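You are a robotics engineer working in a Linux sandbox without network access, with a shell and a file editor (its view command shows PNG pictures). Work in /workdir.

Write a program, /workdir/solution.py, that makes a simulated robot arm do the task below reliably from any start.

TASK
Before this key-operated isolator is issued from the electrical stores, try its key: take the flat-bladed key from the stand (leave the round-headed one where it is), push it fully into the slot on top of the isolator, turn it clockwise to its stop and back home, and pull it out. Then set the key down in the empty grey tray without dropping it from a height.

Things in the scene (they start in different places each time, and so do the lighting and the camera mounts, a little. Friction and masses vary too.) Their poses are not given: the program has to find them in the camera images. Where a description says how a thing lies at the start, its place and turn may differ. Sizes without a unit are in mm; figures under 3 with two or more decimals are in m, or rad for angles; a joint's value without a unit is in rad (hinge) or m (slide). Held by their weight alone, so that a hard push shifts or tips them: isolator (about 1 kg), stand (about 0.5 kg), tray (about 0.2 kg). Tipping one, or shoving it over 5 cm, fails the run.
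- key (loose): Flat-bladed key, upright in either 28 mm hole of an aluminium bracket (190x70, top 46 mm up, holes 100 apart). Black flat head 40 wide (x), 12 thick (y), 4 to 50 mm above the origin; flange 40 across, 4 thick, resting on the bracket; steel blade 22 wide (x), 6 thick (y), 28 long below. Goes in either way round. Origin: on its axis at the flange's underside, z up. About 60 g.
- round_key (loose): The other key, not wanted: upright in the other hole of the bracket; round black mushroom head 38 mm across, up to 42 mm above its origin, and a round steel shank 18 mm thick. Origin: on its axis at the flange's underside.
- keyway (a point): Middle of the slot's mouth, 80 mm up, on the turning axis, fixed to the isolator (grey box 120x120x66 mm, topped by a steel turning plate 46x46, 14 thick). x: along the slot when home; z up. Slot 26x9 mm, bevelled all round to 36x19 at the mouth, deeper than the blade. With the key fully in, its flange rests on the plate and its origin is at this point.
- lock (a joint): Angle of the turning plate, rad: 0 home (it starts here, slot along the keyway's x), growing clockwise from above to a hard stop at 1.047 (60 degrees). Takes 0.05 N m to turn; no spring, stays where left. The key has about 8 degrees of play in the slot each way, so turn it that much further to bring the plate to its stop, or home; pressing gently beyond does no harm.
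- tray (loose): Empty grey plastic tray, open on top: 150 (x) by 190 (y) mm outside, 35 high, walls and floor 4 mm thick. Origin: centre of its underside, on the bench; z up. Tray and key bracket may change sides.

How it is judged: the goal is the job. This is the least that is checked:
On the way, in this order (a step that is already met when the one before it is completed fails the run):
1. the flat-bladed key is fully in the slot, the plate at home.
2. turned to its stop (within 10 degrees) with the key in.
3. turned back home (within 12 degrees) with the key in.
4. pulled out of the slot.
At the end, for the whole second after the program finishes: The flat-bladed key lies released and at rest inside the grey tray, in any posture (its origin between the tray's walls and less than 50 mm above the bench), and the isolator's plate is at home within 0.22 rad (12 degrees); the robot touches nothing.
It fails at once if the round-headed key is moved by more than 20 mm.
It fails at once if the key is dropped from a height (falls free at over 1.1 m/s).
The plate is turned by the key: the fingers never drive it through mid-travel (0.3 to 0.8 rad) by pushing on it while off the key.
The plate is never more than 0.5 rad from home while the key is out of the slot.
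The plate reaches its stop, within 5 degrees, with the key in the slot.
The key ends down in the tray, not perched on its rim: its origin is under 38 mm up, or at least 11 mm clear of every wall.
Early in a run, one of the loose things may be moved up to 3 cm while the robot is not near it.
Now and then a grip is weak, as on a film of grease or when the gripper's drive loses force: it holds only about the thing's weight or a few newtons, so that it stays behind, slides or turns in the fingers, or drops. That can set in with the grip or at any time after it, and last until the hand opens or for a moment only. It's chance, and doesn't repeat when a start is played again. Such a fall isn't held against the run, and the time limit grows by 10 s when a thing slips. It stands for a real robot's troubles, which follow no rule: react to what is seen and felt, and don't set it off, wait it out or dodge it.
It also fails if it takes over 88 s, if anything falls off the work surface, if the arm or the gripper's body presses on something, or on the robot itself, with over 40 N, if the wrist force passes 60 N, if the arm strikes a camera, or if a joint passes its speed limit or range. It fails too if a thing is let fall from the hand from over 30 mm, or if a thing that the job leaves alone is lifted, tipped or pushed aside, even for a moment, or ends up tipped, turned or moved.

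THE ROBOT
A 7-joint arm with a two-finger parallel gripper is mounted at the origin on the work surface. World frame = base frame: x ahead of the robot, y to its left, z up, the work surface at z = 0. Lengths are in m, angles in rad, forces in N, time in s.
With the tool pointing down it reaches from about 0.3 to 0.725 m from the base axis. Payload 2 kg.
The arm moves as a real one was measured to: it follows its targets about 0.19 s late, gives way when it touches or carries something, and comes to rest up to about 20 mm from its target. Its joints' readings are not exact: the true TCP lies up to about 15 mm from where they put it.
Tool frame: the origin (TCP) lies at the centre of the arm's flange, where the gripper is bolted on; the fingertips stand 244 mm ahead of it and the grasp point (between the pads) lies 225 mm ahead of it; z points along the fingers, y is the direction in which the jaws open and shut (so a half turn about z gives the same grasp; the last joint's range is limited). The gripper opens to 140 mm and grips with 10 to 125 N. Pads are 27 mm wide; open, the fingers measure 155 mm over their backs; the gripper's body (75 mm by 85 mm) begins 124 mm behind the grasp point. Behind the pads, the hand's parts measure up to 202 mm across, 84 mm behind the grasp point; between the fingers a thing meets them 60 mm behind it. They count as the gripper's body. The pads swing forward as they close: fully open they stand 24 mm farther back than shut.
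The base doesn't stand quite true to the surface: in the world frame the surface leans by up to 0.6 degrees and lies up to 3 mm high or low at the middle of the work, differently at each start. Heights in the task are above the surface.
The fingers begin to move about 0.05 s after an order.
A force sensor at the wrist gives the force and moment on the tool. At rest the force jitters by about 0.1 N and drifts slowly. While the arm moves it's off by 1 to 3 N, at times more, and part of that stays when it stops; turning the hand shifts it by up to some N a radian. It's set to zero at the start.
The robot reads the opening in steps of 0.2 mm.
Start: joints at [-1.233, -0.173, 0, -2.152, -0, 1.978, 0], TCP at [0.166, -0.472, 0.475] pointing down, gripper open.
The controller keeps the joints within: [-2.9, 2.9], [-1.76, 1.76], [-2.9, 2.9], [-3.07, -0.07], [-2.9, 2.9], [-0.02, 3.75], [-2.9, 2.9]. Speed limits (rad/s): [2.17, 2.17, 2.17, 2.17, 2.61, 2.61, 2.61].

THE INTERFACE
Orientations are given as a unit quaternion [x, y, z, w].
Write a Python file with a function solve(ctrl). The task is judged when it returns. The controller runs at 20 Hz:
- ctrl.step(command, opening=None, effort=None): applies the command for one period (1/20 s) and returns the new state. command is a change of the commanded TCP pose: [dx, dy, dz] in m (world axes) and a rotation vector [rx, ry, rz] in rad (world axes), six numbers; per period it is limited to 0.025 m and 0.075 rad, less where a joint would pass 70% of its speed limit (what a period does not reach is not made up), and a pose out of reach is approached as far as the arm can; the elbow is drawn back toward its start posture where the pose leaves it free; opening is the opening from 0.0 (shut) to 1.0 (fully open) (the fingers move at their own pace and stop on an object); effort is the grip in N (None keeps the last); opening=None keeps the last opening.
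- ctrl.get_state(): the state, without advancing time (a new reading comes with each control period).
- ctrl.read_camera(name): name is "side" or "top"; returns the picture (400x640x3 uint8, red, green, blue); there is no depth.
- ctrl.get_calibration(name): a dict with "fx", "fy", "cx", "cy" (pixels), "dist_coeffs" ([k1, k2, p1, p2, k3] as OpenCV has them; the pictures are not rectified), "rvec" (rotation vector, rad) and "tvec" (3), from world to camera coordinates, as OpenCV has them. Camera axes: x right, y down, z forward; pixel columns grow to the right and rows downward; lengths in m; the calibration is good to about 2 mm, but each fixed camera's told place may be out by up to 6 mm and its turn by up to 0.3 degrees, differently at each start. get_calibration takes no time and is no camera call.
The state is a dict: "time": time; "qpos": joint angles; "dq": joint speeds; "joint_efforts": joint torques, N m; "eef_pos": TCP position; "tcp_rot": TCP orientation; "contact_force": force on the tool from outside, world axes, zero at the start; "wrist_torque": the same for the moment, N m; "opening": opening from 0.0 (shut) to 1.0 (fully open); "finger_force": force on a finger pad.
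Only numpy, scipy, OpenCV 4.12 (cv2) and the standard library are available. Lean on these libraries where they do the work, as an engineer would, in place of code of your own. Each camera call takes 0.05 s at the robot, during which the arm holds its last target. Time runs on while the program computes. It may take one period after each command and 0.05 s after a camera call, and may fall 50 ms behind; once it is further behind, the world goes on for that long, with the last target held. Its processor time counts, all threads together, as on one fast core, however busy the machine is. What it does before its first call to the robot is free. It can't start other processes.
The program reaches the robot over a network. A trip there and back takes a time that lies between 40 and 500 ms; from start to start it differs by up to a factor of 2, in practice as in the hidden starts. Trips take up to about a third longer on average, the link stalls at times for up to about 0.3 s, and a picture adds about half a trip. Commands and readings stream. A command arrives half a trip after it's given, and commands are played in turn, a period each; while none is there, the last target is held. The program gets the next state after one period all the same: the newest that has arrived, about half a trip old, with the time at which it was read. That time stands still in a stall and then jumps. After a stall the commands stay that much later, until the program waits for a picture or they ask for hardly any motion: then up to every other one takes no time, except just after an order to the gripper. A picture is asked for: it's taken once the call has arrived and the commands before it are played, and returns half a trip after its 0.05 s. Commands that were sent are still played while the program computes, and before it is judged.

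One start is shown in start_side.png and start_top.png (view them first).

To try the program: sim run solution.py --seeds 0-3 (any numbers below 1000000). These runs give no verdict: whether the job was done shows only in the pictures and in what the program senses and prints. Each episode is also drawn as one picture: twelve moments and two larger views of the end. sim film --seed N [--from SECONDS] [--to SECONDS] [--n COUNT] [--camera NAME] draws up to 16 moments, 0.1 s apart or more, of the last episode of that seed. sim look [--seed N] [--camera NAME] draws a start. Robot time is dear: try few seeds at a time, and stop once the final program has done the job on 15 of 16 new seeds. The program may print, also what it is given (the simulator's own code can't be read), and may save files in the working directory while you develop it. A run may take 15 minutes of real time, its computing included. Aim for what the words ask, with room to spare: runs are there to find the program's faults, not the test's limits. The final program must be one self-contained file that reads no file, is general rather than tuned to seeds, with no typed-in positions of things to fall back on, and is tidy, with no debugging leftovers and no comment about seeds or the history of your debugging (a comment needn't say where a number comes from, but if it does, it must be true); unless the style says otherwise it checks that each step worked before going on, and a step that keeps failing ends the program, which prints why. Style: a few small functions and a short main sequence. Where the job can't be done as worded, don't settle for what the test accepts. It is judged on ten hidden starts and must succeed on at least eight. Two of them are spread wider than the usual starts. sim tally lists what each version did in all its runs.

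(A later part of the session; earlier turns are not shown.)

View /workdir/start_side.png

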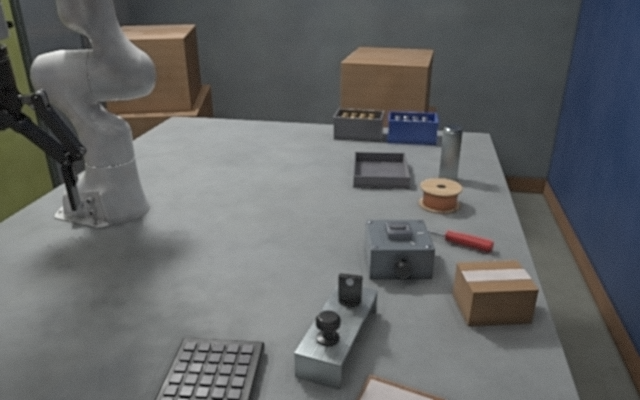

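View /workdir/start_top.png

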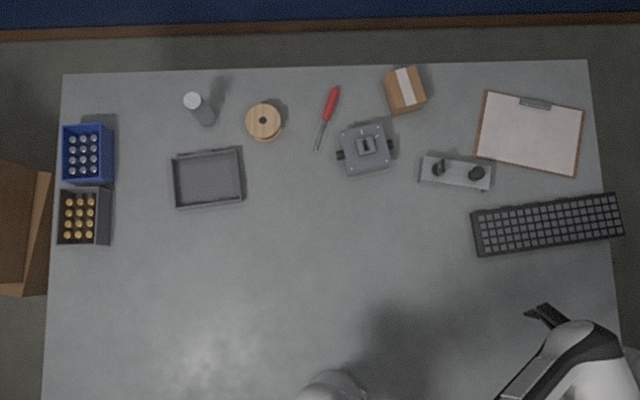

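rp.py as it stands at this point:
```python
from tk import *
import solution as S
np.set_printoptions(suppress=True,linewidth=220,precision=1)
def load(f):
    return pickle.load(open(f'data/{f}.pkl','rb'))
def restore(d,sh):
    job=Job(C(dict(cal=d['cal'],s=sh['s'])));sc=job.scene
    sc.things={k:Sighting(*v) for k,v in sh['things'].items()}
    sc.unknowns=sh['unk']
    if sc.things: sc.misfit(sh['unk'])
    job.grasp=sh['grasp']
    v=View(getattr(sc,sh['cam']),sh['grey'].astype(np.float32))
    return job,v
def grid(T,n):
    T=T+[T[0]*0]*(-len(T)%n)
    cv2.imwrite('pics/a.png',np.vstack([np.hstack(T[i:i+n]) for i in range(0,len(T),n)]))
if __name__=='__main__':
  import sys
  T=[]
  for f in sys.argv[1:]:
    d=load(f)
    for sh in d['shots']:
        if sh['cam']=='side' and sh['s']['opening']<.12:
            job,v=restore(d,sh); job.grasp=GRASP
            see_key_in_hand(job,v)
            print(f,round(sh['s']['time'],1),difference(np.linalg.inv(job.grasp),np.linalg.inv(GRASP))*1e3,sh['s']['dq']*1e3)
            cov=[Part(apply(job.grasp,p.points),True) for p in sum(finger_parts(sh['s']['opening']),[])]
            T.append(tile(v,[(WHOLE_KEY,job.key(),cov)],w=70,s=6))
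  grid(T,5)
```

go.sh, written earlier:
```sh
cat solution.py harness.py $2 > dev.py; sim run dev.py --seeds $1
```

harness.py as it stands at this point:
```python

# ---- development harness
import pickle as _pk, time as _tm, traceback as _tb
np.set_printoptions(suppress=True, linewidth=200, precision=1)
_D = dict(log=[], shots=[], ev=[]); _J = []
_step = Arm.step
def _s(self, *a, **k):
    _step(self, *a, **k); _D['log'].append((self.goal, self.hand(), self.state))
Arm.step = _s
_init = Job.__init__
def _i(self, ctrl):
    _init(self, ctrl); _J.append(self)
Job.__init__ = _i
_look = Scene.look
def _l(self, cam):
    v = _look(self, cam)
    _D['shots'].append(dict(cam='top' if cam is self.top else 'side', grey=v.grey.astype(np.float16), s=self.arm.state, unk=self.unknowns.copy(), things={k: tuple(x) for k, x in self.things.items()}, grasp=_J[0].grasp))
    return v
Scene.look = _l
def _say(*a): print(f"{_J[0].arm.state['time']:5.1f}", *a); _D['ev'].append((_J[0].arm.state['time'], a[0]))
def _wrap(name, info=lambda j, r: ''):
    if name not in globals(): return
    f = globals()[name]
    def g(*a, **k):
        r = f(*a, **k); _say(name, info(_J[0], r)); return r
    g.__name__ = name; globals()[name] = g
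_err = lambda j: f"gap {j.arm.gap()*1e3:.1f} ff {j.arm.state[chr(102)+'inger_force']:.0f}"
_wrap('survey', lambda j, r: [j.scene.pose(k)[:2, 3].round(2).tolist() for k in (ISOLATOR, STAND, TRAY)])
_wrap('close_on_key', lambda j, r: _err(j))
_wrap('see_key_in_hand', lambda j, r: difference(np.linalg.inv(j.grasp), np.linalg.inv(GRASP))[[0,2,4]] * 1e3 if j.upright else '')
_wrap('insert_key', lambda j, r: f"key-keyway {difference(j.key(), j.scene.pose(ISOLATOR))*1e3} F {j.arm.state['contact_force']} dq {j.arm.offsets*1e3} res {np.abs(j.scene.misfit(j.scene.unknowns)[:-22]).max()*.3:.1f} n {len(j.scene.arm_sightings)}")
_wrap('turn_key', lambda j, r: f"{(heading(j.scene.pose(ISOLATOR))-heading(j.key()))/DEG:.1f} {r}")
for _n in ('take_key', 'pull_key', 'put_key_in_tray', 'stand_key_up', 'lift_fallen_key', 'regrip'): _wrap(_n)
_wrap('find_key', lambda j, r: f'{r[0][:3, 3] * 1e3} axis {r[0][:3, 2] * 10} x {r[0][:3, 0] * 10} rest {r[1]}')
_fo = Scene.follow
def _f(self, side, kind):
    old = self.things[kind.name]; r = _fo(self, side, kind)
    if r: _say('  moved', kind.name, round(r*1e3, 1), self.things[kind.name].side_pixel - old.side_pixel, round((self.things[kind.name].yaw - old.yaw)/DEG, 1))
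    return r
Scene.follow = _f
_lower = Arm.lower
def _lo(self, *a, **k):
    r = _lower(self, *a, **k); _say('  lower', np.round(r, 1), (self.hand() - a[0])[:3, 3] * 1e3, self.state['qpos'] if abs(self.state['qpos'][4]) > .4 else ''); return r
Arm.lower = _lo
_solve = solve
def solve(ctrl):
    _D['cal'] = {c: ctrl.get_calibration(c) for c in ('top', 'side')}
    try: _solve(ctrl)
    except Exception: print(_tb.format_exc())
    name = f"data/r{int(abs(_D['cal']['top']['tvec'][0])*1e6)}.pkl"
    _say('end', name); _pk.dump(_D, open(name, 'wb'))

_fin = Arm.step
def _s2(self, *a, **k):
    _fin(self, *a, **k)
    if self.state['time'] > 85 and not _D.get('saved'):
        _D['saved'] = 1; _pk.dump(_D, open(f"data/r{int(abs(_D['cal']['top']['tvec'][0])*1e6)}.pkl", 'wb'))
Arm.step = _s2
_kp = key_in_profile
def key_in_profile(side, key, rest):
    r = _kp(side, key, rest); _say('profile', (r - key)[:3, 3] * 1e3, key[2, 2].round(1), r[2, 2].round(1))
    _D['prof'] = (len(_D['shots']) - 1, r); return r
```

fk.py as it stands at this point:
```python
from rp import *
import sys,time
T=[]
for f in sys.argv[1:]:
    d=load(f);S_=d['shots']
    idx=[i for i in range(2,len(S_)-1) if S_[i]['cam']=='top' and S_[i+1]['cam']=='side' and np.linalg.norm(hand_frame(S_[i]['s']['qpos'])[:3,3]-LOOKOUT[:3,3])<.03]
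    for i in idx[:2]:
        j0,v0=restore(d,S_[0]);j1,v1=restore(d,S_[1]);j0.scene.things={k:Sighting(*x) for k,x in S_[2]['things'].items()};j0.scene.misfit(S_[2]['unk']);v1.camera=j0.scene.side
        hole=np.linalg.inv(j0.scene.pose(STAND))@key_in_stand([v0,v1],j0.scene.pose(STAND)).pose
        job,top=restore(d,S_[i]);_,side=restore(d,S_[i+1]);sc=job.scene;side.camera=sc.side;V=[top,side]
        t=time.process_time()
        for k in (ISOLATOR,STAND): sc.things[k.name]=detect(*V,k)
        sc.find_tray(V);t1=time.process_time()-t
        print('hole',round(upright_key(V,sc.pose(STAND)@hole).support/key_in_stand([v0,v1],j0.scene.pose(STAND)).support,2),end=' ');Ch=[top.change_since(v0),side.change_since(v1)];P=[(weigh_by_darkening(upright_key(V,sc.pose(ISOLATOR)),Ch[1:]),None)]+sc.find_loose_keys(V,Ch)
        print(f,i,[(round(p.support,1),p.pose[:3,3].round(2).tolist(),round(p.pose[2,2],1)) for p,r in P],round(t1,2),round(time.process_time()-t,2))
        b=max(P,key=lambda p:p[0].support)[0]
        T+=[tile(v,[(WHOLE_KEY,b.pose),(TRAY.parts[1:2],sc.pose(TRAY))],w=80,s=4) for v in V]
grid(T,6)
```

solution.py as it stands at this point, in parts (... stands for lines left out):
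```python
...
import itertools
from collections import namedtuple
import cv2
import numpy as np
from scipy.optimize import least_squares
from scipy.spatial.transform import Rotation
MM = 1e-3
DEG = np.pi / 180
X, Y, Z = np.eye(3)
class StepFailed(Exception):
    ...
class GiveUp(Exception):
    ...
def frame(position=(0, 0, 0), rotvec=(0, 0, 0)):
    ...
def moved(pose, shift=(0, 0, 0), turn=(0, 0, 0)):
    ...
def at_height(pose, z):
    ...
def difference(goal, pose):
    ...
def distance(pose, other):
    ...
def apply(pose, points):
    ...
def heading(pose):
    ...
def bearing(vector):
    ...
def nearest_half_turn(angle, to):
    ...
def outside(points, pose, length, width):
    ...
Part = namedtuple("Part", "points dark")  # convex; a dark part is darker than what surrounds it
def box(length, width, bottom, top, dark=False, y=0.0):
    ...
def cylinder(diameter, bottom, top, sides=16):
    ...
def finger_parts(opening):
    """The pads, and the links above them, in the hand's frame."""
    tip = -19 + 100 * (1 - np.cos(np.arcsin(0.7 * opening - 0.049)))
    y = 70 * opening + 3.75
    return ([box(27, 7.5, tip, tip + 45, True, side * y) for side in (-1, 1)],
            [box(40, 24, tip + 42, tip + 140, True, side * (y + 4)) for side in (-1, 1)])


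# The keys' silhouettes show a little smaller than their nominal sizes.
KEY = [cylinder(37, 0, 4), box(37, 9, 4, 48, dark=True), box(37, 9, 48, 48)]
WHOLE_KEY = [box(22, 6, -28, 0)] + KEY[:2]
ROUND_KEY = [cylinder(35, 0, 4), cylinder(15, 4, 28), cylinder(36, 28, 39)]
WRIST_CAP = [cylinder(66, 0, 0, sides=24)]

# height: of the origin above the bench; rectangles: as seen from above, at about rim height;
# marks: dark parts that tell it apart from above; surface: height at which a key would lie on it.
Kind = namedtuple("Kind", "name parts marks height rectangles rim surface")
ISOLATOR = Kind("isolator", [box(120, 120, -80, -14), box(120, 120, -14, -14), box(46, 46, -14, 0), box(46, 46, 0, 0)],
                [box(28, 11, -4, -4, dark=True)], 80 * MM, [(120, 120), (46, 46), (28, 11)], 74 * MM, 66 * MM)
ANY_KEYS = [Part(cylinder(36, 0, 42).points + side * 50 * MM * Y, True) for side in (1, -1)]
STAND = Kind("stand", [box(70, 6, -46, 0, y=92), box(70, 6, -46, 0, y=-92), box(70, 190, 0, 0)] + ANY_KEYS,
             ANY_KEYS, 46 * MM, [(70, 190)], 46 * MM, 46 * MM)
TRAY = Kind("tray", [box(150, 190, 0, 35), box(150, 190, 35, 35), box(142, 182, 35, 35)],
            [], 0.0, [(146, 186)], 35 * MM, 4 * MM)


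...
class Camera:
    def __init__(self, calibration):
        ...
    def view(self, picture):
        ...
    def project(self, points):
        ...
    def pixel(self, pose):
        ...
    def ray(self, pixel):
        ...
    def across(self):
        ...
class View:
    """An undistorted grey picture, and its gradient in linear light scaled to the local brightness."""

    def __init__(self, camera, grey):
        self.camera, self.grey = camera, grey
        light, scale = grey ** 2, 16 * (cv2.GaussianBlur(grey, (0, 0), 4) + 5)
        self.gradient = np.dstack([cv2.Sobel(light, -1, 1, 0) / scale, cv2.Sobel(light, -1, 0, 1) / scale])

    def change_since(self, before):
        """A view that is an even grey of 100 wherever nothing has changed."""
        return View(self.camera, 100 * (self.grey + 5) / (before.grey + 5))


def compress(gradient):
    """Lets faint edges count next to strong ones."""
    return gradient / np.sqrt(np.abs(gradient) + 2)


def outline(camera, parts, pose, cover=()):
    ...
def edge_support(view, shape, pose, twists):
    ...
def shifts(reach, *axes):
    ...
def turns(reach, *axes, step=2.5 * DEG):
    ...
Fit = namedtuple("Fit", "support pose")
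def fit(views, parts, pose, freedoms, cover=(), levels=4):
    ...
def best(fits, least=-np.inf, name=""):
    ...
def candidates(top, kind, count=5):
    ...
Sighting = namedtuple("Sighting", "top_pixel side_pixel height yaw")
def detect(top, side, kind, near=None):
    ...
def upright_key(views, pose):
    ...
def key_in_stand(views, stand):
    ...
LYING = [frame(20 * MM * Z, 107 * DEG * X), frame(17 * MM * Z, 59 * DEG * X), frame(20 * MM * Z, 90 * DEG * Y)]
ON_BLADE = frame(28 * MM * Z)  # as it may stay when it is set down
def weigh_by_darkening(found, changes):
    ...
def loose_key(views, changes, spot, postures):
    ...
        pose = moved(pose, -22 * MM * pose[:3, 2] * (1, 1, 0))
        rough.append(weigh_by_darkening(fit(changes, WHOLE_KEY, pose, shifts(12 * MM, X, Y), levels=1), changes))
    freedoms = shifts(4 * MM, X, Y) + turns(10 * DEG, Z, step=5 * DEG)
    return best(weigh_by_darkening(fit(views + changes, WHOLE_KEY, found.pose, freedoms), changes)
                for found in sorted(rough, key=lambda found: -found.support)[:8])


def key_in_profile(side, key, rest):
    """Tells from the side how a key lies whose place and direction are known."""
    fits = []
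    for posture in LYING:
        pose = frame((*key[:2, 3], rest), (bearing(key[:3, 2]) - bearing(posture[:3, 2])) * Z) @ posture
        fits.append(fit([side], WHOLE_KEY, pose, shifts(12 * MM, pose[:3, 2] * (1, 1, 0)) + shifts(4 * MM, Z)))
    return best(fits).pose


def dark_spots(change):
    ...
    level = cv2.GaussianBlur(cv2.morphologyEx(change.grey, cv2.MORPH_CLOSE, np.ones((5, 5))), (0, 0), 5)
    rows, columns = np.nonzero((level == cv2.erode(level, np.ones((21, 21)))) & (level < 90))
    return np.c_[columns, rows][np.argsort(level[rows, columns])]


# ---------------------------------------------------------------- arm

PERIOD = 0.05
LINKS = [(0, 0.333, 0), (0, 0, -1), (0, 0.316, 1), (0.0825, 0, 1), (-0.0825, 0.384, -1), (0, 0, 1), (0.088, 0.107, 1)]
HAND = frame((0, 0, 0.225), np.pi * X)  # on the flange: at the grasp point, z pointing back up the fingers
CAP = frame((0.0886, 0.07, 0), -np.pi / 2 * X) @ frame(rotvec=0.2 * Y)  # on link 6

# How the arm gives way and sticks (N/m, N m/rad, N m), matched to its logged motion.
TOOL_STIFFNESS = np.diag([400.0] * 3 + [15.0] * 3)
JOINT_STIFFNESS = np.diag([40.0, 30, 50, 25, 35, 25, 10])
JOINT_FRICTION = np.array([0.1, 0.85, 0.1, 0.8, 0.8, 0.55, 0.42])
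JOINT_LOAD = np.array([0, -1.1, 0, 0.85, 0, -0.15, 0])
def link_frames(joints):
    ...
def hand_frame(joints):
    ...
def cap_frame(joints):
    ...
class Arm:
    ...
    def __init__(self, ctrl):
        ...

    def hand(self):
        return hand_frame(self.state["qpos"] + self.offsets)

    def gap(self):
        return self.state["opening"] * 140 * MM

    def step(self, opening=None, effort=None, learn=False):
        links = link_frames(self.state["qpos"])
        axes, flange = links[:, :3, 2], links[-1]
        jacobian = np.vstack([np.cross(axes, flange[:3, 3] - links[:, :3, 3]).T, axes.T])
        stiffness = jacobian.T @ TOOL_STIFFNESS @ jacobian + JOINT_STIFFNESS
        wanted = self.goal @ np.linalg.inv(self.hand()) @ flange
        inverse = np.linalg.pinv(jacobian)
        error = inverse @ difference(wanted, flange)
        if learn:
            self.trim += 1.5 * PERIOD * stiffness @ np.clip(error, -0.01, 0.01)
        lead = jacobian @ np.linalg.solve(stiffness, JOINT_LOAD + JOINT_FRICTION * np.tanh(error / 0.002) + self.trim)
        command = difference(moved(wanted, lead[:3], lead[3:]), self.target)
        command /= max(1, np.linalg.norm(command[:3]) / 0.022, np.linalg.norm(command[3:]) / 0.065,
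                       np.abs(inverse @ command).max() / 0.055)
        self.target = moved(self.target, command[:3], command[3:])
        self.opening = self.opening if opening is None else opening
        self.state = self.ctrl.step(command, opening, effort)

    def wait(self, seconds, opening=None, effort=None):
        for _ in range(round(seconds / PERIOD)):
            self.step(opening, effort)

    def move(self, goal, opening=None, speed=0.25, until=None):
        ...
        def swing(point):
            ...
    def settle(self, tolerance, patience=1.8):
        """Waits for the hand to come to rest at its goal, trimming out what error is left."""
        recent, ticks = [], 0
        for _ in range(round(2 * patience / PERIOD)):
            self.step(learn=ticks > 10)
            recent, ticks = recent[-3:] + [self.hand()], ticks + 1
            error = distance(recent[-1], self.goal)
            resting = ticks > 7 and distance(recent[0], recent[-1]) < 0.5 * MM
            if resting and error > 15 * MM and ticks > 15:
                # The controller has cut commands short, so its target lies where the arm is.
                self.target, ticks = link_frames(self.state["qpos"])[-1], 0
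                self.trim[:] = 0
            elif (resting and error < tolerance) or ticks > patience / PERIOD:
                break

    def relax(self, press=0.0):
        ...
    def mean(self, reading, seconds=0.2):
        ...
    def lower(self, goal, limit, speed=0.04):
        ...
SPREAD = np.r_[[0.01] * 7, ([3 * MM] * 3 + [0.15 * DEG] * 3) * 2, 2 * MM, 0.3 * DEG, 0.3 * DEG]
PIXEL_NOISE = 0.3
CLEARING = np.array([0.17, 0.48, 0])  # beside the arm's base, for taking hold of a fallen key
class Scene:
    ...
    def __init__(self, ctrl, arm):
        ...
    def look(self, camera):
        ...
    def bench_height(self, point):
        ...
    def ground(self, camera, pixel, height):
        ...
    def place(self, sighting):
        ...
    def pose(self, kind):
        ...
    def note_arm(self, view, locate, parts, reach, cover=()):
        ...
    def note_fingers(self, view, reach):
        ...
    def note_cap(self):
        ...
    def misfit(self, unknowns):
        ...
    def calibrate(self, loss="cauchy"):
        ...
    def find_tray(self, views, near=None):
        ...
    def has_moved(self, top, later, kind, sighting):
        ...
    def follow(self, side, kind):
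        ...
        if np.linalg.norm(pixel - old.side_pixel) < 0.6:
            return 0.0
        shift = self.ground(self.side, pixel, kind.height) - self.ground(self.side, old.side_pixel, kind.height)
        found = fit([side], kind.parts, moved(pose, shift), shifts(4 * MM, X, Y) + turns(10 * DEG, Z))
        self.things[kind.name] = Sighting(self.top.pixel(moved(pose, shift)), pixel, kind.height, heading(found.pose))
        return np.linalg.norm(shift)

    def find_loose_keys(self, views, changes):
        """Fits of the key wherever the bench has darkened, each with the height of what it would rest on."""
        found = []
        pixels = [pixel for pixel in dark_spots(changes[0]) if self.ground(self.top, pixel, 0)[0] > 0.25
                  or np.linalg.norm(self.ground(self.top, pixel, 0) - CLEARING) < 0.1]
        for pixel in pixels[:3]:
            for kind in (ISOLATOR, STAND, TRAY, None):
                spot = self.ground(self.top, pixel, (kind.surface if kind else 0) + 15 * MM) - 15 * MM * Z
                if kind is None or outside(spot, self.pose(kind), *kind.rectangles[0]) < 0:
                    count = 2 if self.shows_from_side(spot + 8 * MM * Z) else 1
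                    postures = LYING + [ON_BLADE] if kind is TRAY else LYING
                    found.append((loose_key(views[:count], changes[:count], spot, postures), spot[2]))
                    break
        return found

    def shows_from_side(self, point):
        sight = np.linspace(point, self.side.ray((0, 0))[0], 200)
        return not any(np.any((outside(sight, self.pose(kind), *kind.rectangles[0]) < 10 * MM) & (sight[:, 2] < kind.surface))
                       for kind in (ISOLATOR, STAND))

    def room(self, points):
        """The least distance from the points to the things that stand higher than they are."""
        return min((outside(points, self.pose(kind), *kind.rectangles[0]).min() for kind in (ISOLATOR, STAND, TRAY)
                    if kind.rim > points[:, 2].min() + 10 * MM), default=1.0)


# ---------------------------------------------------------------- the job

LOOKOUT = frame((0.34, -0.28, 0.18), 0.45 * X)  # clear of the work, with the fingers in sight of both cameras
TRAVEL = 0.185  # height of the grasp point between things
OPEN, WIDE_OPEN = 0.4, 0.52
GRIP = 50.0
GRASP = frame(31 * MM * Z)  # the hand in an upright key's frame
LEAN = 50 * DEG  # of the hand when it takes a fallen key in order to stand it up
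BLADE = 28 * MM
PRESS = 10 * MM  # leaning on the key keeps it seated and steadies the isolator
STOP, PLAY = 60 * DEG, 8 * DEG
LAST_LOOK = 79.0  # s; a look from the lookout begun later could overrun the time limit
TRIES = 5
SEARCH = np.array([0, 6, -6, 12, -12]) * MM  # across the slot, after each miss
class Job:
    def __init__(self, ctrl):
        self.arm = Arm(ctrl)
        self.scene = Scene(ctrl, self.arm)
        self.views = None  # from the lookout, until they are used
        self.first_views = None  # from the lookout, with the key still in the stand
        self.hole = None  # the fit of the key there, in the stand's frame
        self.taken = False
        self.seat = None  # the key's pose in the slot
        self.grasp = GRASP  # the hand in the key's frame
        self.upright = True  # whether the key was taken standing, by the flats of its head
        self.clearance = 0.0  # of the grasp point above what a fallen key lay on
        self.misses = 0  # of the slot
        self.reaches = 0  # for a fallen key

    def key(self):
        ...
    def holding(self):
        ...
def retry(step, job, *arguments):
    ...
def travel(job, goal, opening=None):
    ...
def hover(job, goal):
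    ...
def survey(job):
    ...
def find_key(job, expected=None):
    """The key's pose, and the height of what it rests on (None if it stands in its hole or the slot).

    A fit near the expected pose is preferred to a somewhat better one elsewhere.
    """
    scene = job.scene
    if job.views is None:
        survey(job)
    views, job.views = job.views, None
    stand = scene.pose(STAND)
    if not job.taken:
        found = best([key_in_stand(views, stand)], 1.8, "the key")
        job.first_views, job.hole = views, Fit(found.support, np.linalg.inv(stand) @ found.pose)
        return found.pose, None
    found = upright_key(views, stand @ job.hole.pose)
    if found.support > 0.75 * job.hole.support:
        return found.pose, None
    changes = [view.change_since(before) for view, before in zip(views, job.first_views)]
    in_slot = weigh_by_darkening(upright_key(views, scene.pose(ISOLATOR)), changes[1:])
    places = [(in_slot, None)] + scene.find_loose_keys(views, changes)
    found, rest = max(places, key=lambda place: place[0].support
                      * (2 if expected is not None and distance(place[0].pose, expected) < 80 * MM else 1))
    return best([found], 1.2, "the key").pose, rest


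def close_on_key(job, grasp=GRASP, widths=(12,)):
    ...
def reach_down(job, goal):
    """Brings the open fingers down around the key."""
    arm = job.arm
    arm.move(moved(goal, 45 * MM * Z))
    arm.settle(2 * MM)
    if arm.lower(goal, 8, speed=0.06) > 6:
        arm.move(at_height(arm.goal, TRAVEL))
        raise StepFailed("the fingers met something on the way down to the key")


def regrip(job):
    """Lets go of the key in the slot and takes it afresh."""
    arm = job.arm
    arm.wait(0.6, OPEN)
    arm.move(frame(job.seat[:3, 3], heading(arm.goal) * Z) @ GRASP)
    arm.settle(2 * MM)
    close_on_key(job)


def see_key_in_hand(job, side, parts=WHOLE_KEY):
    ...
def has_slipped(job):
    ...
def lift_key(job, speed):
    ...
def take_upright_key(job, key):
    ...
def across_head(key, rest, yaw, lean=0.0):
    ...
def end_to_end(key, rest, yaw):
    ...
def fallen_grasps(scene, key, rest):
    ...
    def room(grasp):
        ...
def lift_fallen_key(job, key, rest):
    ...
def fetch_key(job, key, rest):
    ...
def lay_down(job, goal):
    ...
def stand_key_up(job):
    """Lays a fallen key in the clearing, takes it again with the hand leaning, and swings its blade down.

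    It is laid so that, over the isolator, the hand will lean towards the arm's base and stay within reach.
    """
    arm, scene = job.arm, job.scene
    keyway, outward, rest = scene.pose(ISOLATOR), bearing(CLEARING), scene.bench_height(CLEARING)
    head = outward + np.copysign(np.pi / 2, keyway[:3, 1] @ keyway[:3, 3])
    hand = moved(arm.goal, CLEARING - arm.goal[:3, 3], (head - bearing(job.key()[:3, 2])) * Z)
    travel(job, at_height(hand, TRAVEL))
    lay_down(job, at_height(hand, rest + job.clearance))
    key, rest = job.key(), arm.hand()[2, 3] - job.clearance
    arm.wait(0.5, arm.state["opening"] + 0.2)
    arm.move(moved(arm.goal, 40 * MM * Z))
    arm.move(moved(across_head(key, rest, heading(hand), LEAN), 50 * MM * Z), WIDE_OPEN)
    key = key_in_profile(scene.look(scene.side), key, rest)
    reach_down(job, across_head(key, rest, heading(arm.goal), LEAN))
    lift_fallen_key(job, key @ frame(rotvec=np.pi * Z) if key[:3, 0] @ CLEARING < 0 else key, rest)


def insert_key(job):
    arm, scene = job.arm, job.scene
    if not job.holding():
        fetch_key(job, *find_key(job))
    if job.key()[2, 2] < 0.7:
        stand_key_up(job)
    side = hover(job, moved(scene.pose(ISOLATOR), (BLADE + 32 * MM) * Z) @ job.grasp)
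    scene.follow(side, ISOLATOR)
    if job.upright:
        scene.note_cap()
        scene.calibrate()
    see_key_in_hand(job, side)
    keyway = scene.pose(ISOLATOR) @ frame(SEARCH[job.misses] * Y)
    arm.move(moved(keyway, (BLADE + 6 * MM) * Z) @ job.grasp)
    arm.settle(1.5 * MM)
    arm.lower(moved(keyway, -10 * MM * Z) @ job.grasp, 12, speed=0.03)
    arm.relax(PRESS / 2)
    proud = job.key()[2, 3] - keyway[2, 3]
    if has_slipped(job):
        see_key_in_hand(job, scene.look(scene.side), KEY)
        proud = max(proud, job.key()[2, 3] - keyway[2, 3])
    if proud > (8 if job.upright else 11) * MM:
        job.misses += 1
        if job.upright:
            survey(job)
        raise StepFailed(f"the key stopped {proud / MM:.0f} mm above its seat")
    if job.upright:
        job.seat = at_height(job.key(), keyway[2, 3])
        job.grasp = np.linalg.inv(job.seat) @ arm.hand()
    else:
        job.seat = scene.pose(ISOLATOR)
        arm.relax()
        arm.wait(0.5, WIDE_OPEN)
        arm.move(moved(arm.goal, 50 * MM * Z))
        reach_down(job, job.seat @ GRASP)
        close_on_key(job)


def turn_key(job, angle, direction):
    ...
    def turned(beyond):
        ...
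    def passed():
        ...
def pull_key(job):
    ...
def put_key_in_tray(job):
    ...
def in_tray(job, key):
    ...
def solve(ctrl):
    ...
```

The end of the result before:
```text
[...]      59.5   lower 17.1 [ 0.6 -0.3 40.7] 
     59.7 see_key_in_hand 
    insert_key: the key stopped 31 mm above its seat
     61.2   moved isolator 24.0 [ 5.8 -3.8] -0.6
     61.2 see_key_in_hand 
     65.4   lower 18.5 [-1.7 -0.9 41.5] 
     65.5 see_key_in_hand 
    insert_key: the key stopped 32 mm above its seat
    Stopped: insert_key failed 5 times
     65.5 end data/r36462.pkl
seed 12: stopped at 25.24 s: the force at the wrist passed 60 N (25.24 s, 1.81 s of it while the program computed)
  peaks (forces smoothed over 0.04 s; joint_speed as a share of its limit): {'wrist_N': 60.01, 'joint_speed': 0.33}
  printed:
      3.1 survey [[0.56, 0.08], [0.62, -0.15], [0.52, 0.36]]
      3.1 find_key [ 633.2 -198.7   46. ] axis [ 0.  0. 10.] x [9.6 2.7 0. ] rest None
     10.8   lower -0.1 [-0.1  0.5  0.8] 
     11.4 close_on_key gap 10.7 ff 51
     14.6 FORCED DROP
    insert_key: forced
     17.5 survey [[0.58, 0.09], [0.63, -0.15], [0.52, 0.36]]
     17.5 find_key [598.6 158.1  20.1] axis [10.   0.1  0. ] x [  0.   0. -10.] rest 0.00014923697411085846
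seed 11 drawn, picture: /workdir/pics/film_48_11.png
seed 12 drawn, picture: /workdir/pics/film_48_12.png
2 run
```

```bash
cd /workdir; sim film --seed 12 --from 18 --to 25.2 --n 8 --camera side; sim film --seed 12 --from 18 --to 19 --n 1 --camera top
```

View /workdir/pics/film_48_12.png

```text
picture: /workdir/pics/part_4_12.png
picture: /workdir/pics/part_5_12.png
```

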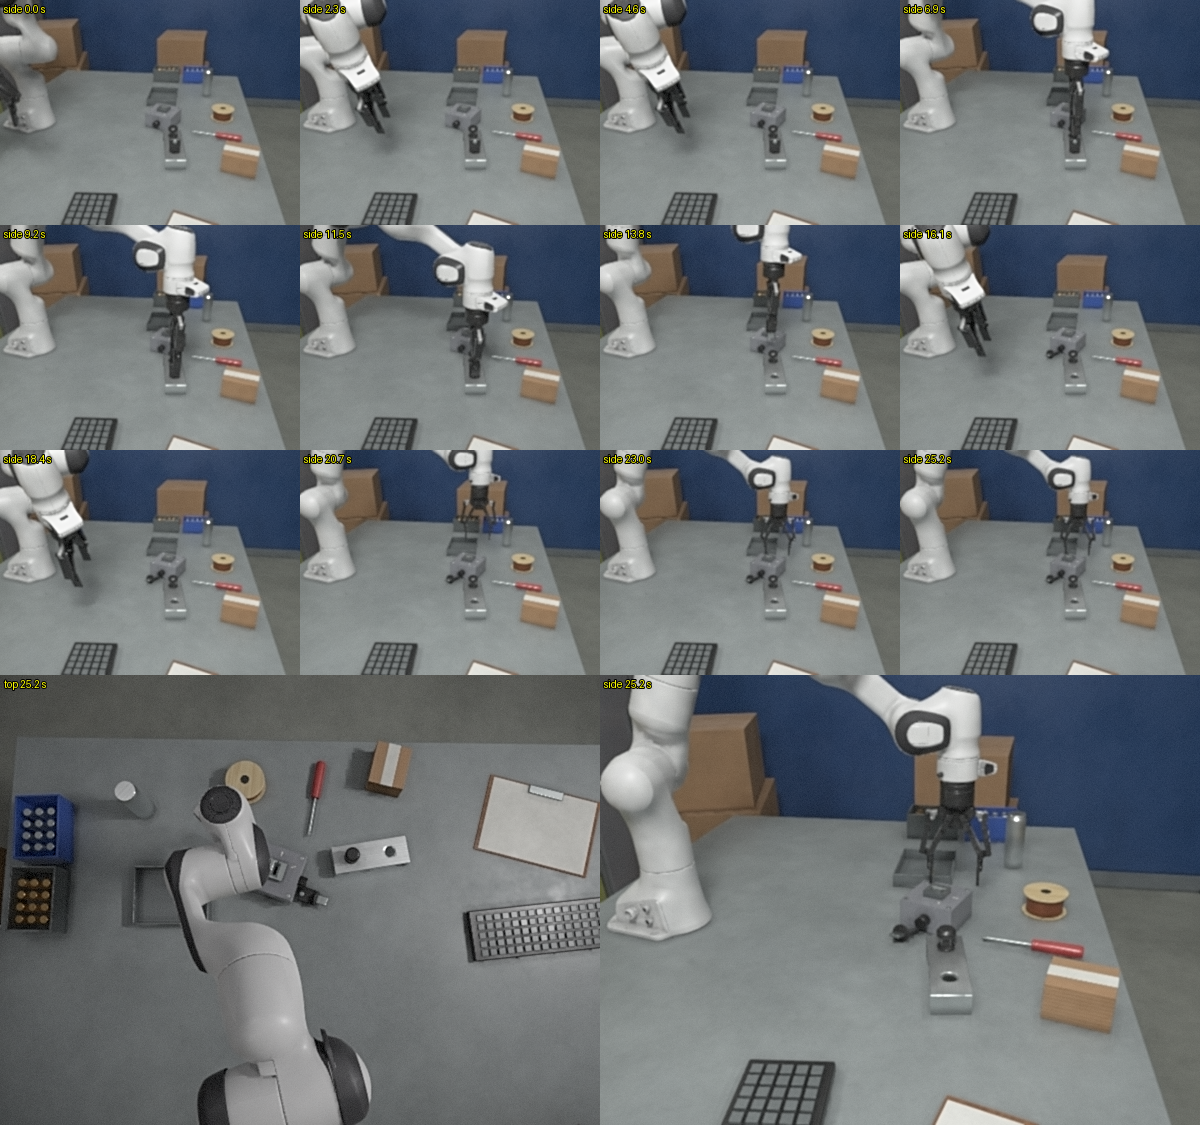

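```bash
cd /workdir; python3 - <<'E'
s=open('solution.py').read()
def rep(a,b):
    global s
    assert s.count(a)>=1,a
    s=s.replace(a,b)
def block(a,b,new):
    global s
    i=s.index(a);j=s.index(b,i+1);s=s[:i]+new+s[j:]
block('    def change_since','def compress','''    def change_since(self, before, offsets):
        """A view that is an even grey of 100 wherever nothing has changed, or has only shifted by an offset."""
        ratios = np.array([(self.grey + 5) / (cv2.warpAffine(before.grey, np.c_[np.eye(2), offset], (640, 400)) + 5)
                           for offset in offsets])
        return View(self.camera, 100 * np.take_along_axis(ratios, np.abs(np.log(ratios)).argmin(0)[None], 0)[0])


''')
rep("    changes = [view.change_since(before) for view, before in zip(views, job.first_views)]\n","    changes = scene.changes(views, *job.before)\n")
rep("job.first_views, job.hole = views, Fit","job.before, job.hole = (views, dict(scene.things)), Fit")
rep("self.first_views = None  # from the lookout, with the key still in the stand","self.before = None  # the views and sightings with the key still in the stand")
rep('''    def find_loose_keys''','''    def changes(self, views, old_views, old_things):
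        """What is new in each view, apart from things having been moved."""
        moves = [np.subtract(self.things[name][:2], old[:2]) for name, old in old_things.items()]
        moves = np.array([np.zeros((2, 2))] + [move for move in moves if np.linalg.norm(move[0]) > 1])
        return [view.change_since(old, moves[:, i]) for i, (view, old) in enumerate(zip(views, old_views))]

    def find_loose_keys''')
block('    def room(self','# ---------------------------------------------------------------- the job','''    def room(self, points):
        """The least distance from the points to the things that stand higher than they are."""
        footprints = [(kind, kind.rectangles[0]) for kind in (ISOLATOR, STAND, TRAY)] + [(ISOLATOR, GLANDS)]
        return min((outside(points, self.pose(kind), *size).min() for kind, size in footprints
                    if kind.rim > points[:, 2].min() + 10 * MM), default=1.0)


''')
rep("ANY_KEYS = [","GLANDS = (28, 166)  # footprint of the isolator's two cable glands\nANY_KEYS = [")
rep('''        self.state = self.ctrl.step(command, opening, effort)
''','''        self.state = self.ctrl.step(command, opening, effort)
        if guard and self.force() > FORCE_LIMIT:
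            self.goal, self.trim = self.hand(), np.zeros(7)
            for _ in range(15):
                self.step(guard=False)
            raise StepFailed("the hand pressed too hard on something")
''')
rep("effort=None, learn=False):","effort=None, learn=False, guard=True):")
rep("    def step(self","""    def force(self):
        return np.linalg.norm(self.state["contact_force"])

    def step(self""")
rep("PERIOD = 0.05\n","PERIOD = 0.05\nTOUCH, FORCE_LIMIT = 10.0, 28.0  # N: more than the sensor's own error; more than any step needs\n")
rep("self.step(learn=ticks > 10)","self.step(learn=ticks > 10 and self.force() < TOUCH)")
rep("if resting and error > 15 * MM and ticks > 15:","if resting and error > 15 * MM and ticks > 15 and self.force() < TOUCH / 2:")
block('    arm.move(moved(goal, 45 * MM * Z))','def regrip','''    arm.move(moved(goal, 45 * MM * Z), until=lambda: arm.force() > TOUCH)
    arm.settle(2 * MM)
    if arm.force() > TOUCH or arm.lower(goal, 8, speed=0.06) > 6:
        arm.move(at_height(arm.goal, TRAVEL))
        raise StepFailed("the fingers met something on the way down to the key")


''')
rep('''def key_in_profile(side, key, rest):''','''def key_in_profile(side, key, rest, postures):''');rep("    for posture in LYING:\n","    for posture in postures:\n")
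block('    key = key_in_profile(scene','def insert_key','''    side = scene.look(scene.side)
    reach_down(job, across_head(key, rest, heading(arm.goal), LEAN))
    lift_fallen_key(job, key, rest)
    held = np.linalg.inv(job.grasp)
    seen = key_in_profile(side, key, rest, LYING[:2] if arm.gap() > 25 * MM else LYING[2:])
    if seen[:3, 0] @ CLEARING < 0:
        seen = seen @ frame(rotvec=np.pi * Z)
    job.grasp = np.linalg.inv(seen) @ key @ job.grasp


'''.replace("    held = np.linalg.inv(job.grasp)\n",""))
rep('''    scene.follow(side, ISOLATOR)
    if job.upright:
''','''    if job.upright:
        scene.follow(side, ISOLATOR)
''')
open('solution.py','w').write(s)
h=open('harness.py').read()
h=h.replace("def key_in_profile(side, key, rest):\n    r = _kp(side, key, rest)","def key_in_profile(side, key, rest, p):\n    r = _kp(side, key, rest, p)")
h=h.replace("_wrap('find_key', lambda j, r: f'","_wrap('find_key', lambda j, r: (_pk.dump(_D, open('data/r%d.pkl' % int(abs(_D['cal']['top']['tvec'][0])*1e6), 'wb')) if j.taken and j.seat is None else 0) and 0 or f'")
open('harness.py','w').write(h)
f=open('fk.py').read()
f=f.replace("Ch=[top.change_since(v0),side.change_since(v1)]","Ch=sc.changes(V,[v0,v1],j0.scene.things)")
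open('fk.py','w').write(f)
E
export OMP_NUM_THREADS=1 OPENBLAS_NUM_THREADS=1; python3 fk.py r20919 r9566 r4002 r19173 r1553 r36462 r60585 r21573| sed 's/np.float64//g;s/np.float32//g'
```

View /workdir/pics/a.png

```text
hole 0.44 r20919 10 [((0.0), [0.7, -0.02, 0.08], (1.0)), ((2.6), [0.5, 0.2, 0.03], (1.0))] 1.19 1.43
hole 0.46 r9566 10 [((0.0), [0.71, -0.01, 0.08], (1.0)), ((2.3), [0.46, -0.15, 0.03], (1.0))] 1.14 1.38
hole 0.25 r4002 10 [((0.0), [0.48, 0.05, 0.08], (1.0)), ((2.7), [0.44, -0.22, 0.03], (1.0))] 1.15 1.4
hole 0.41 r19173 10 [((0.0), [0.59, 0.03, 0.08], (1.0)), ((2.8), [0.49, 0.31, 0.03], (1.0))] 1.02 1.26
hole 0.4 r1553 7 [((0.0), [0.62, -0.06, 0.08], (1.0)), ((2.7), [0.56, -0.21, 0.02], (-0.3))] 1.01 1.17
hole 0.4 r1553 13 [((0.0), [0.62, -0.05, 0.08], (1.0)), ((3.5), [0.51, 0.27, 0.03], (1.0))] 1.04 1.28
Traceback (most recent call last):
  File "/workdir/fk.py", line 8, in <module>
    j0,v0=restore(d,S_[0]);j1,v1=restore(d,S_[1]);j0.scene.things={k:Sighting(*x) for k,x in S_[2]['things'].items()};j0.scene.misfit(S_[2]['unk']);v1.camera=j0.scene.side
                                                                                                                      ~~~~~~~~~~~~~~~^^^^^^^^^^^^^^
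  File "/workdir/solution.py", line 558, in misfit
    errors += [weight * (self.side.pixel(self.pose(kind)) - self.things[kind.name].side_pixel)
                                         ~~~~~~~~~^^^^^^
  File "/workdir/solution.py", line 534, in pose
    return self.place(self.things[kind.name])
                      ~~~~~~~~~~~^^^^^^^^^^^
KeyError: 'isolator'
```

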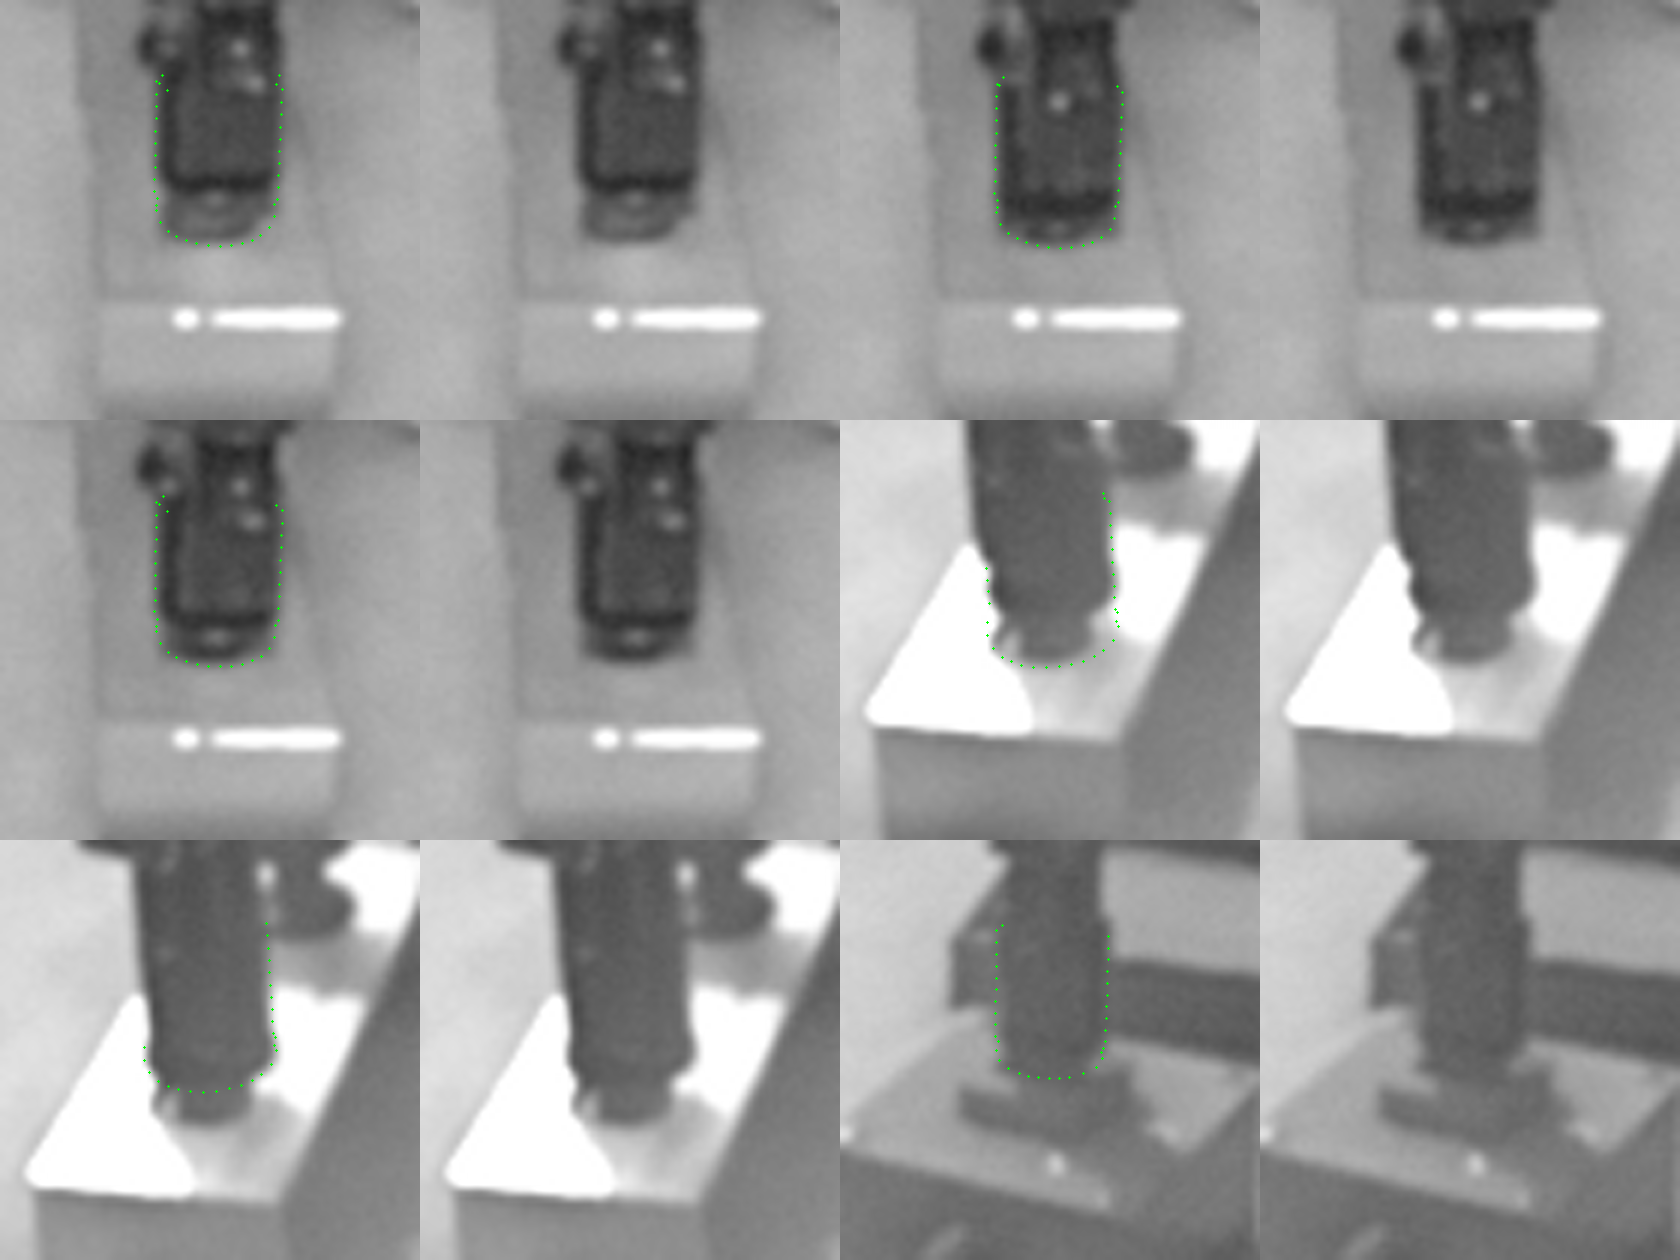

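```bash
cd /workdir; sh go.sh 11-12 drop1.py
```

```text
seed 11: ran (81.47 s, 1.85 s of it while the program computed)
  peaks (forces smoothed over 0.04 s; joint_speed as a share of its limit): {'wrist_N': 17.48, 'joint_speed': 0.49}
  printed:
      3.0 survey [[0.51, 0.05], [0.58, 0.33], [0.45, -0.18]]
      3.0 find_key [561.3 285.8  45.5] axis [ 0.  0. 10.] x [ 9.7 -2.3  0. ] rest None
     12.3   lower 0.2 [0.3 0.4 1.4] 
     13.0 close_on_key gap 10.5 ff 50
     16.1 FORCED DROP
    insert_key: forced
     19.4 survey [[0.52, 0.03], [0.58, 0.34], [0.45, -0.18]]
     19.4 find_key [525.6 142.   15.7] axis [-4.4 -7.3  5.2] x [ 8.5 -5.2  0. ] rest -0.0012755292530782641
     24.3   lower -0.1 [-1.4  0.7  1.7] 
     25.0 close_on_key gap 37.4 ff 50
     26.1 lift_fallen_key 
     32.8   lower 8.0 [ 0.6 -0.1  9.1] 
     38.6   lower 0.3 [ 0.  -1.2 -0.2] [ 1.8  0.5 -0.1 -2.  -0.8  2.   2.5]
     39.3 close_on_key gap 36.9 ff 51
     40.4 lift_fallen_key 
     40.4 profile [ 2.3 -0.8  4.8] 0.5 -0.3
     40.4 stand_key_up 
     45.1 see_key_in_hand 
     49.3   lower 13.0 [ 1.4  2.  13.6] [ 1.3 -0.8 -1.7 -2.5  0.4  2.6  1.1]
     49.5 see_key_in_hand 
     56.3   lower -0.5 [-0.3 -2.4 -4.5] 
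     57.1 close_on_key gap 10.7 ff 50
     57.1 insert_key key-keyway [ 0.4 -1.5 -4.2 -2.2  1.3  7. ] F [ 0.6 -0.2  0.2] dq [  2.8  -1.1   5.1  -9.8  12.4 -11.2   0. ] res 0.3 n 4
     60.7 turn_key 69.0 None
     64.5 turn_key -11.1 None
     65.9 pull_key 
     68.7   moved tray 3.1 [-0.1  0.8] 0.0
     68.7 see_key_in_hand [4.5 5.2 0. ]
    put_key_in_tray: the hand pressed too hard on something
     74.1 see_key_in_hand [4.5 5.5 0. ]
     77.5   lower 7.9 [ 0.7 -0.  13.3] 
    No time is left to look at the key in the tray.
     80.1 put_key_in_tray 
    Done: the key turned the plate to its stop and back, and is in the tray.
     80.1 end data/r36462.pkl
seed 12: ran (84.43 s, 2.41 s of it while the program computed)
  peaks (forces smoothed over 0.04 s; joint_speed as a share of its limit): {'wrist_N': 12.82, 'joint_speed': 0.5}
  printed:
      3.1 survey [[0.56, 0.08], [0.62, -0.15], [0.52, 0.36]]
      3.1 find_key [ 633.2 -198.7   46. ] axis [ 0.  0. 10.] x [9.6 2.7 0. ] rest None
     10.8   lower -0.2 [-0.1  0.5  0.9] 
     11.5 close_on_key gap 10.7 ff 50
     14.6 FORCED DROP
    insert_key: forced
     17.5 survey [[0.58, 0.09], [0.63, -0.15], [0.52, 0.36]]
     17.5 find_key [568.6 -30.9  17.1] axis [-3.5  7.8  5.2] x [-9.2 -4.   0. ] rest 8.748202939957983e-05
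     23.7   lower -0.0 [-0.7 -1.   1.3] 
     24.3 close_on_key gap 37.6 ff 48
     25.4 lift_fallen_key 
     31.4   lower 4.7 [ 0.7 -0.3  6.2] 
     37.6   lower -0.2 [ 0.1 -2.5 -0.9] [ 1.8  0.5 -0.1 -2.  -0.8  2.   2.5]
     38.3 close_on_key gap 37.6 ff 51
     39.5 lift_fallen_key 
     39.5 profile [ 0.7 -0.2  8.1] 0.5 -0.3
     39.5 stand_key_up 
     44.6 see_key_in_hand 
     49.1   lower 0.6 [-0.8  1.2  4.1] 
     49.4 see_key_in_hand 
     56.1   lower -0.3 [-4.5 -2.3  0.8] [ 2.1 -0.6 -1.8 -2.  -0.7  2.1  0.9]
     56.9 close_on_key gap 10.3 ff 52
     56.9 insert_key key-keyway [-1.4 -0.2  1.6  2.9 -1.7  8.2] F [-0.8  0.3  0.9] dq [  3.    0.6   5.3 -12.9  14.3  -0.4  -0. ] res 0.6 n 3
     60.9 turn_key 72.2 None
     63.8 close_on_key gap 10.5 ff 50
     63.8 regrip 
     67.3 turn_key -10.1 None
     68.5 pull_key 
     71.0   moved tray 16.3 [0.5 2.2] 0.0
     71.0 see_key_in_hand [ 3.5 -0.5 -0. ]
     74.5   lower 5.7 [ 1.  -0.9 10.3] [ 2.7 -0.8 -1.9 -1.9 -0.9  2.   1.1]
     82.4 survey [[0.59, 0.09], [0.63, -0.15], [0.52, 0.36]]
     82.4 find_key [524.3 340.6  32.2] axis [ 0.  0. 10.] x [10.   0.1  0. ] rest 0.00421675867646866
     82.4 put_key_in_tray 
    Done: the key turned the plate to its stop and back, and is in the tray.
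     82.4 end data/r24585.pkl
seed 11 drawn, picture: /workdir/pics/film_50_11.png
seed 12 drawn, picture: /workdir/pics/film_50_12.png
2 run
```

```bash
cd /workdir; python3 -c "
from rp import *
import glob
d=load('r36462')
for g,h,s in d['log'][::2]:
    if 68.5<s['time']<73: print(round(s['time'],1),(h[:3,3]*1e3).round(),((h-g)[:3,3]*1e3).round(),s['contact_force'],s['qpos'])
for f in glob.glob('data/r*.pkl'):
    d=pickle.load(open(f,'rb'));F=[np.linalg.norm(s['contact_force']) for g,h,s in d['log'] if h[2,3]>.15]
    print(f,np.percentile(F,[50,95,100]))
"
```

```text
68.8 [ 455. -176.  183.] [ 1.  1. -1.] [ 0.9  0.4 -0.3] [-0.2 -0.2 -0.2 -2.3 -0.   2.2 -0.4]
68.9 [ 455. -177.  183.] [1. 1. 8.] [ 0.6  0.3 -0.2] [-0.2 -0.2 -0.2 -2.3 -0.   2.2 -0.4]
69.0 [ 454. -177.  183.] [ 1.  1. 22.] [0.9 0.4 0.4] [-0.2 -0.2 -0.2 -2.3 -0.   2.2 -0.4]
69.1 [ 453. -177.  180.] [ 1.  2. 39.] [0.3 0.2 1.2] [-0.2 -0.2 -0.2 -2.3 -0.   2.2 -0.4]
69.2 [ 452. -177.  172.] [ 1.  2. 51.] [ 0.7 -0.2  0.9] [-0.2 -0.1 -0.1 -2.3 -0.   2.2 -0.4]
69.3 [ 451. -178.  158.] [ 0.  2. 57.] [ 0.8 -0.1  0.6] [-0.2 -0.1 -0.1 -2.3 -0.   2.2 -0.4]
69.4 [ 450. -178.  141.] [-0.  2. 58.] [0.5 0.4 0.9] [-0.2 -0.1 -0.1 -2.4 -0.   2.3 -0.4]
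69.5 [ 449. -177.  120.] [-1.  3. 49.] [ 1.1  0.5 -0.2] [-0.2 -0.1 -0.1 -2.4 -0.   2.3 -0.4]
69.6 [ 448. -178.   97.] [-2.  3. 31.] [ 0.9 -0.5 -0.3] [-0.2 -0.  -0.1 -2.4 -0.   2.4 -0.4]
69.7 [ 446. -178.   81.] [-4.  2. 14.] [ 0.1  0.2 -1.8] [-0.2 -0.  -0.1 -2.4 -0.   2.4 -0.4]
69.8 [ 445. -179.   68.] [-5.  2.  1.] [ 0.7  0.4 -1.1] [-0.3  0.  -0.1 -2.4 -0.   2.5 -0.4]
69.9 [ 445. -179.   63.] [-5.  2. -4.] [ 1.2 -0.  -0.9] [-0.3  0.  -0.1 -2.4 -0.   2.5 -0.4]
70.0 [ 446. -179.   62.] [-4.  1. -5.] [ 0.6 -0.2  0. ] [-0.3  0.  -0.1 -2.4 -0.   2.5 -0.4]
70.1 [ 447. -179.   63.] [-3.  1. -4.] [0.4 0.1 0.2] [-0.3  0.  -0.1 -2.4 -0.   2.5 -0.4]
70.2 [ 448. -180.   64.] [-2.  1. -3.] [ 0.6 -0.1 -0.3] [-0.3  0.  -0.1 -2.4 -0.   2.5 -0.4]
70.3 [ 448. -180.   64.] [-2.  1. -2.] [0.5 0.1 0.1] [-0.3  0.  -0.1 -2.4 -0.   2.5 -0.4]
70.4 [ 449. -180.   65.] [-1.  1. -2.] [0.7 0.4 0.2] [-0.3  0.  -0.1 -2.4 -0.   2.5 -0.4]
70.5 [ 449. -180.   65.] [-1.  1. -2.] [ 0.5  0.3 -0. ] [-0.3  0.  -0.1 -2.4 -0.   2.5 -0.4]
70.6 [ 449. -180.   65.] [-1.  0. -2.] [ 0.6  0.4 -0.1] [-0.3  0.  -0.1 -2.4 -0.   2.5 -0.4]
70.7 [ 449. -180.   65.] [-1.  0. -1.] [ 0.8  0.2 -0. ] [-0.3  0.  -0.1 -2.4 -0.   2.5 -0.4]
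70.8 [ 449. -180.   65.] [-1.  0.  0.] [ 0.5  0.2 -0.3] [-0.3  0.  -0.1 -2.4 -0.   2.5 -0.4]
70.9 [ 449. -180.   65.] [-1.  0.  3.] [ 0.8  0.2 -0. ] [-0.3  0.  -0.1 -2.4 -0.   2.5 -0.4]
71.0 [ 449. -180.   65.] [-1.  0.  6.] [0.6 0.2 0.1] [-0.3  0.  -0.1 -2.4 -0.   2.5 -0.4]
71.1 [ 449. -180.   65.] [-1.  0.  9.] [ 0.8  0.2 -0. ] [-0.3  0.  -0.1 -2.4 -0.   2.5 -0.4]
71.2 [ 449. -180.   64.] [-1.  0. 12.] [0.9 0.  0.2] [-0.3  0.  -0.1 -2.4 -0.   2.5 -0.4]
71.3 [ 449. -180.   61.] [-1.  0. 12.] [0.4 0.5 0. ] [-0.3  0.  -0.1 -2.4 -0.   2.5 -0.4]
71.5 [ 449. -180.   58.] [ 1. -0.  0.] [-1.   0.5  6. ] [-0.3  0.  -0.1 -2.4 -0.   2.5 -0.4]
71.5 [ 449. -180.   58.] [ 1. -0.  0.] [-1.2  0.7  7.3] [-0.3  0.  -0.1 -2.4 -0.   2.5 -0.4]
71.7 [ 449. -180.   58.] [ 1. -0.  0.] [ 0.3 -0.5  1.6] [-0.3  0.  -0.1 -2.4 -0.   2.5 -0.4]
71.8 [ 449. -180.   58.] [1. 0. 0.] [ 0.5 -0.4  1.5] [-0.3  0.  -0.1 -2.4 -0.   2.5 -0.4]
71.8 [ 449. -180.   58.] [1. 0. 0.] [ 0.5 -0.3  1.5] [-0.3  0.  -0.1 -2.4 -0.   2.5 -0.4]
71.9 [ 449. -180.   58.] [1. 0. 0.] [ 0.6 -0.3  1.7] [-0.3  0.  -0.1 -2.4 -0.   2.5 -0.4]
72.0 [ 449. -180.   58.] [1. 0. 0.] [ 0.5 -0.1  1.8] [-0.3  0.  -0.1 -2.4 -0.   2.5 -0.4]
72.2 [ 449. -180.   58.] [1. 0. 0.] [ 0.4 -0.4  2.1] [-0.3  0.  -0.1 -2.4 -0.   2.5 -0.4]
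72.2 [ 449. -180.   58.] [ 1.  0. -5.] [ 0.5 -0.3  2. ] [-0.3  0.  -0.1 -2.4 -0.   2.5 -0.4]
72.3 [ 449. -180.   58.] [  1.   0. -18.] [ 0.5 -0.1  2. ] [-0.3  0.  -0.1 -2.4 -0.   2.5 -0.4]
72.5 [ 449. -179.   58.] [  1.   1. -36.] [ 0.4  0.2 -0.7] [-0.3  0.  -0.1 -2.4 -0.   2.5 -0.4]
72.5 [ 449. -178.   62.] [  0.   1. -53.] [ 0.6  0.  -1.3] [-0.3  0.  -0.1 -2.4 -0.   2.5 -0.4]
72.7 [ 450. -178.   73.] [  1.   2. -65.] [ 1.3  0.2 -2. ] [-0.3  0.  -0.1 -2.4 -0.   2.4 -0.4]
72.8 [ 451. -178.   92.] [  3.   2. -67.] [ 1.1  0.5 -1.2] [-0.3 -0.  -0.1 -2.4 -0.   2.4 -0.4]
72.8 [ 453. -178.  114.] [  5.   2. -60.] [ 1.1 -0.1 -0.4] [-0.3 -0.  -0.1 -2.4 -0.   2.3 -0.4]
72.9 [ 454. -178.  137.] [  6.   2. -47.] [ 0.6 -0.4 -0.2] [-0.3 -0.1 -0.1 -2.4 -0.   2.3 -0.4]
data/r24585.pkl [0.8 1.9 4.4]
data/r42548.pkl [0.9 2.  4. ]
data/r4002.pkl [1.7 3.  4.3]
data/r36462.pkl [1.1 2.3 3.3]
data/r60585.pkl [1.2 2.3 3.2]
data/r10431.pkl [3.  4.5 5.2]
data/r19173.pkl [1.3 2.4 3.1]
data/r21573.pkl [1.4 2.6 3.4]
data/r6487.pkl [2.6 4.3 5.2]
data/r2990.pkl [1.1 2.3 3.3]
data/r9566.pkl [1.5 3.  4.6]
data/r20919.pkl [1.9 3.  3.8]
data/r1553.pkl [2.4 4.6 5.3]
```

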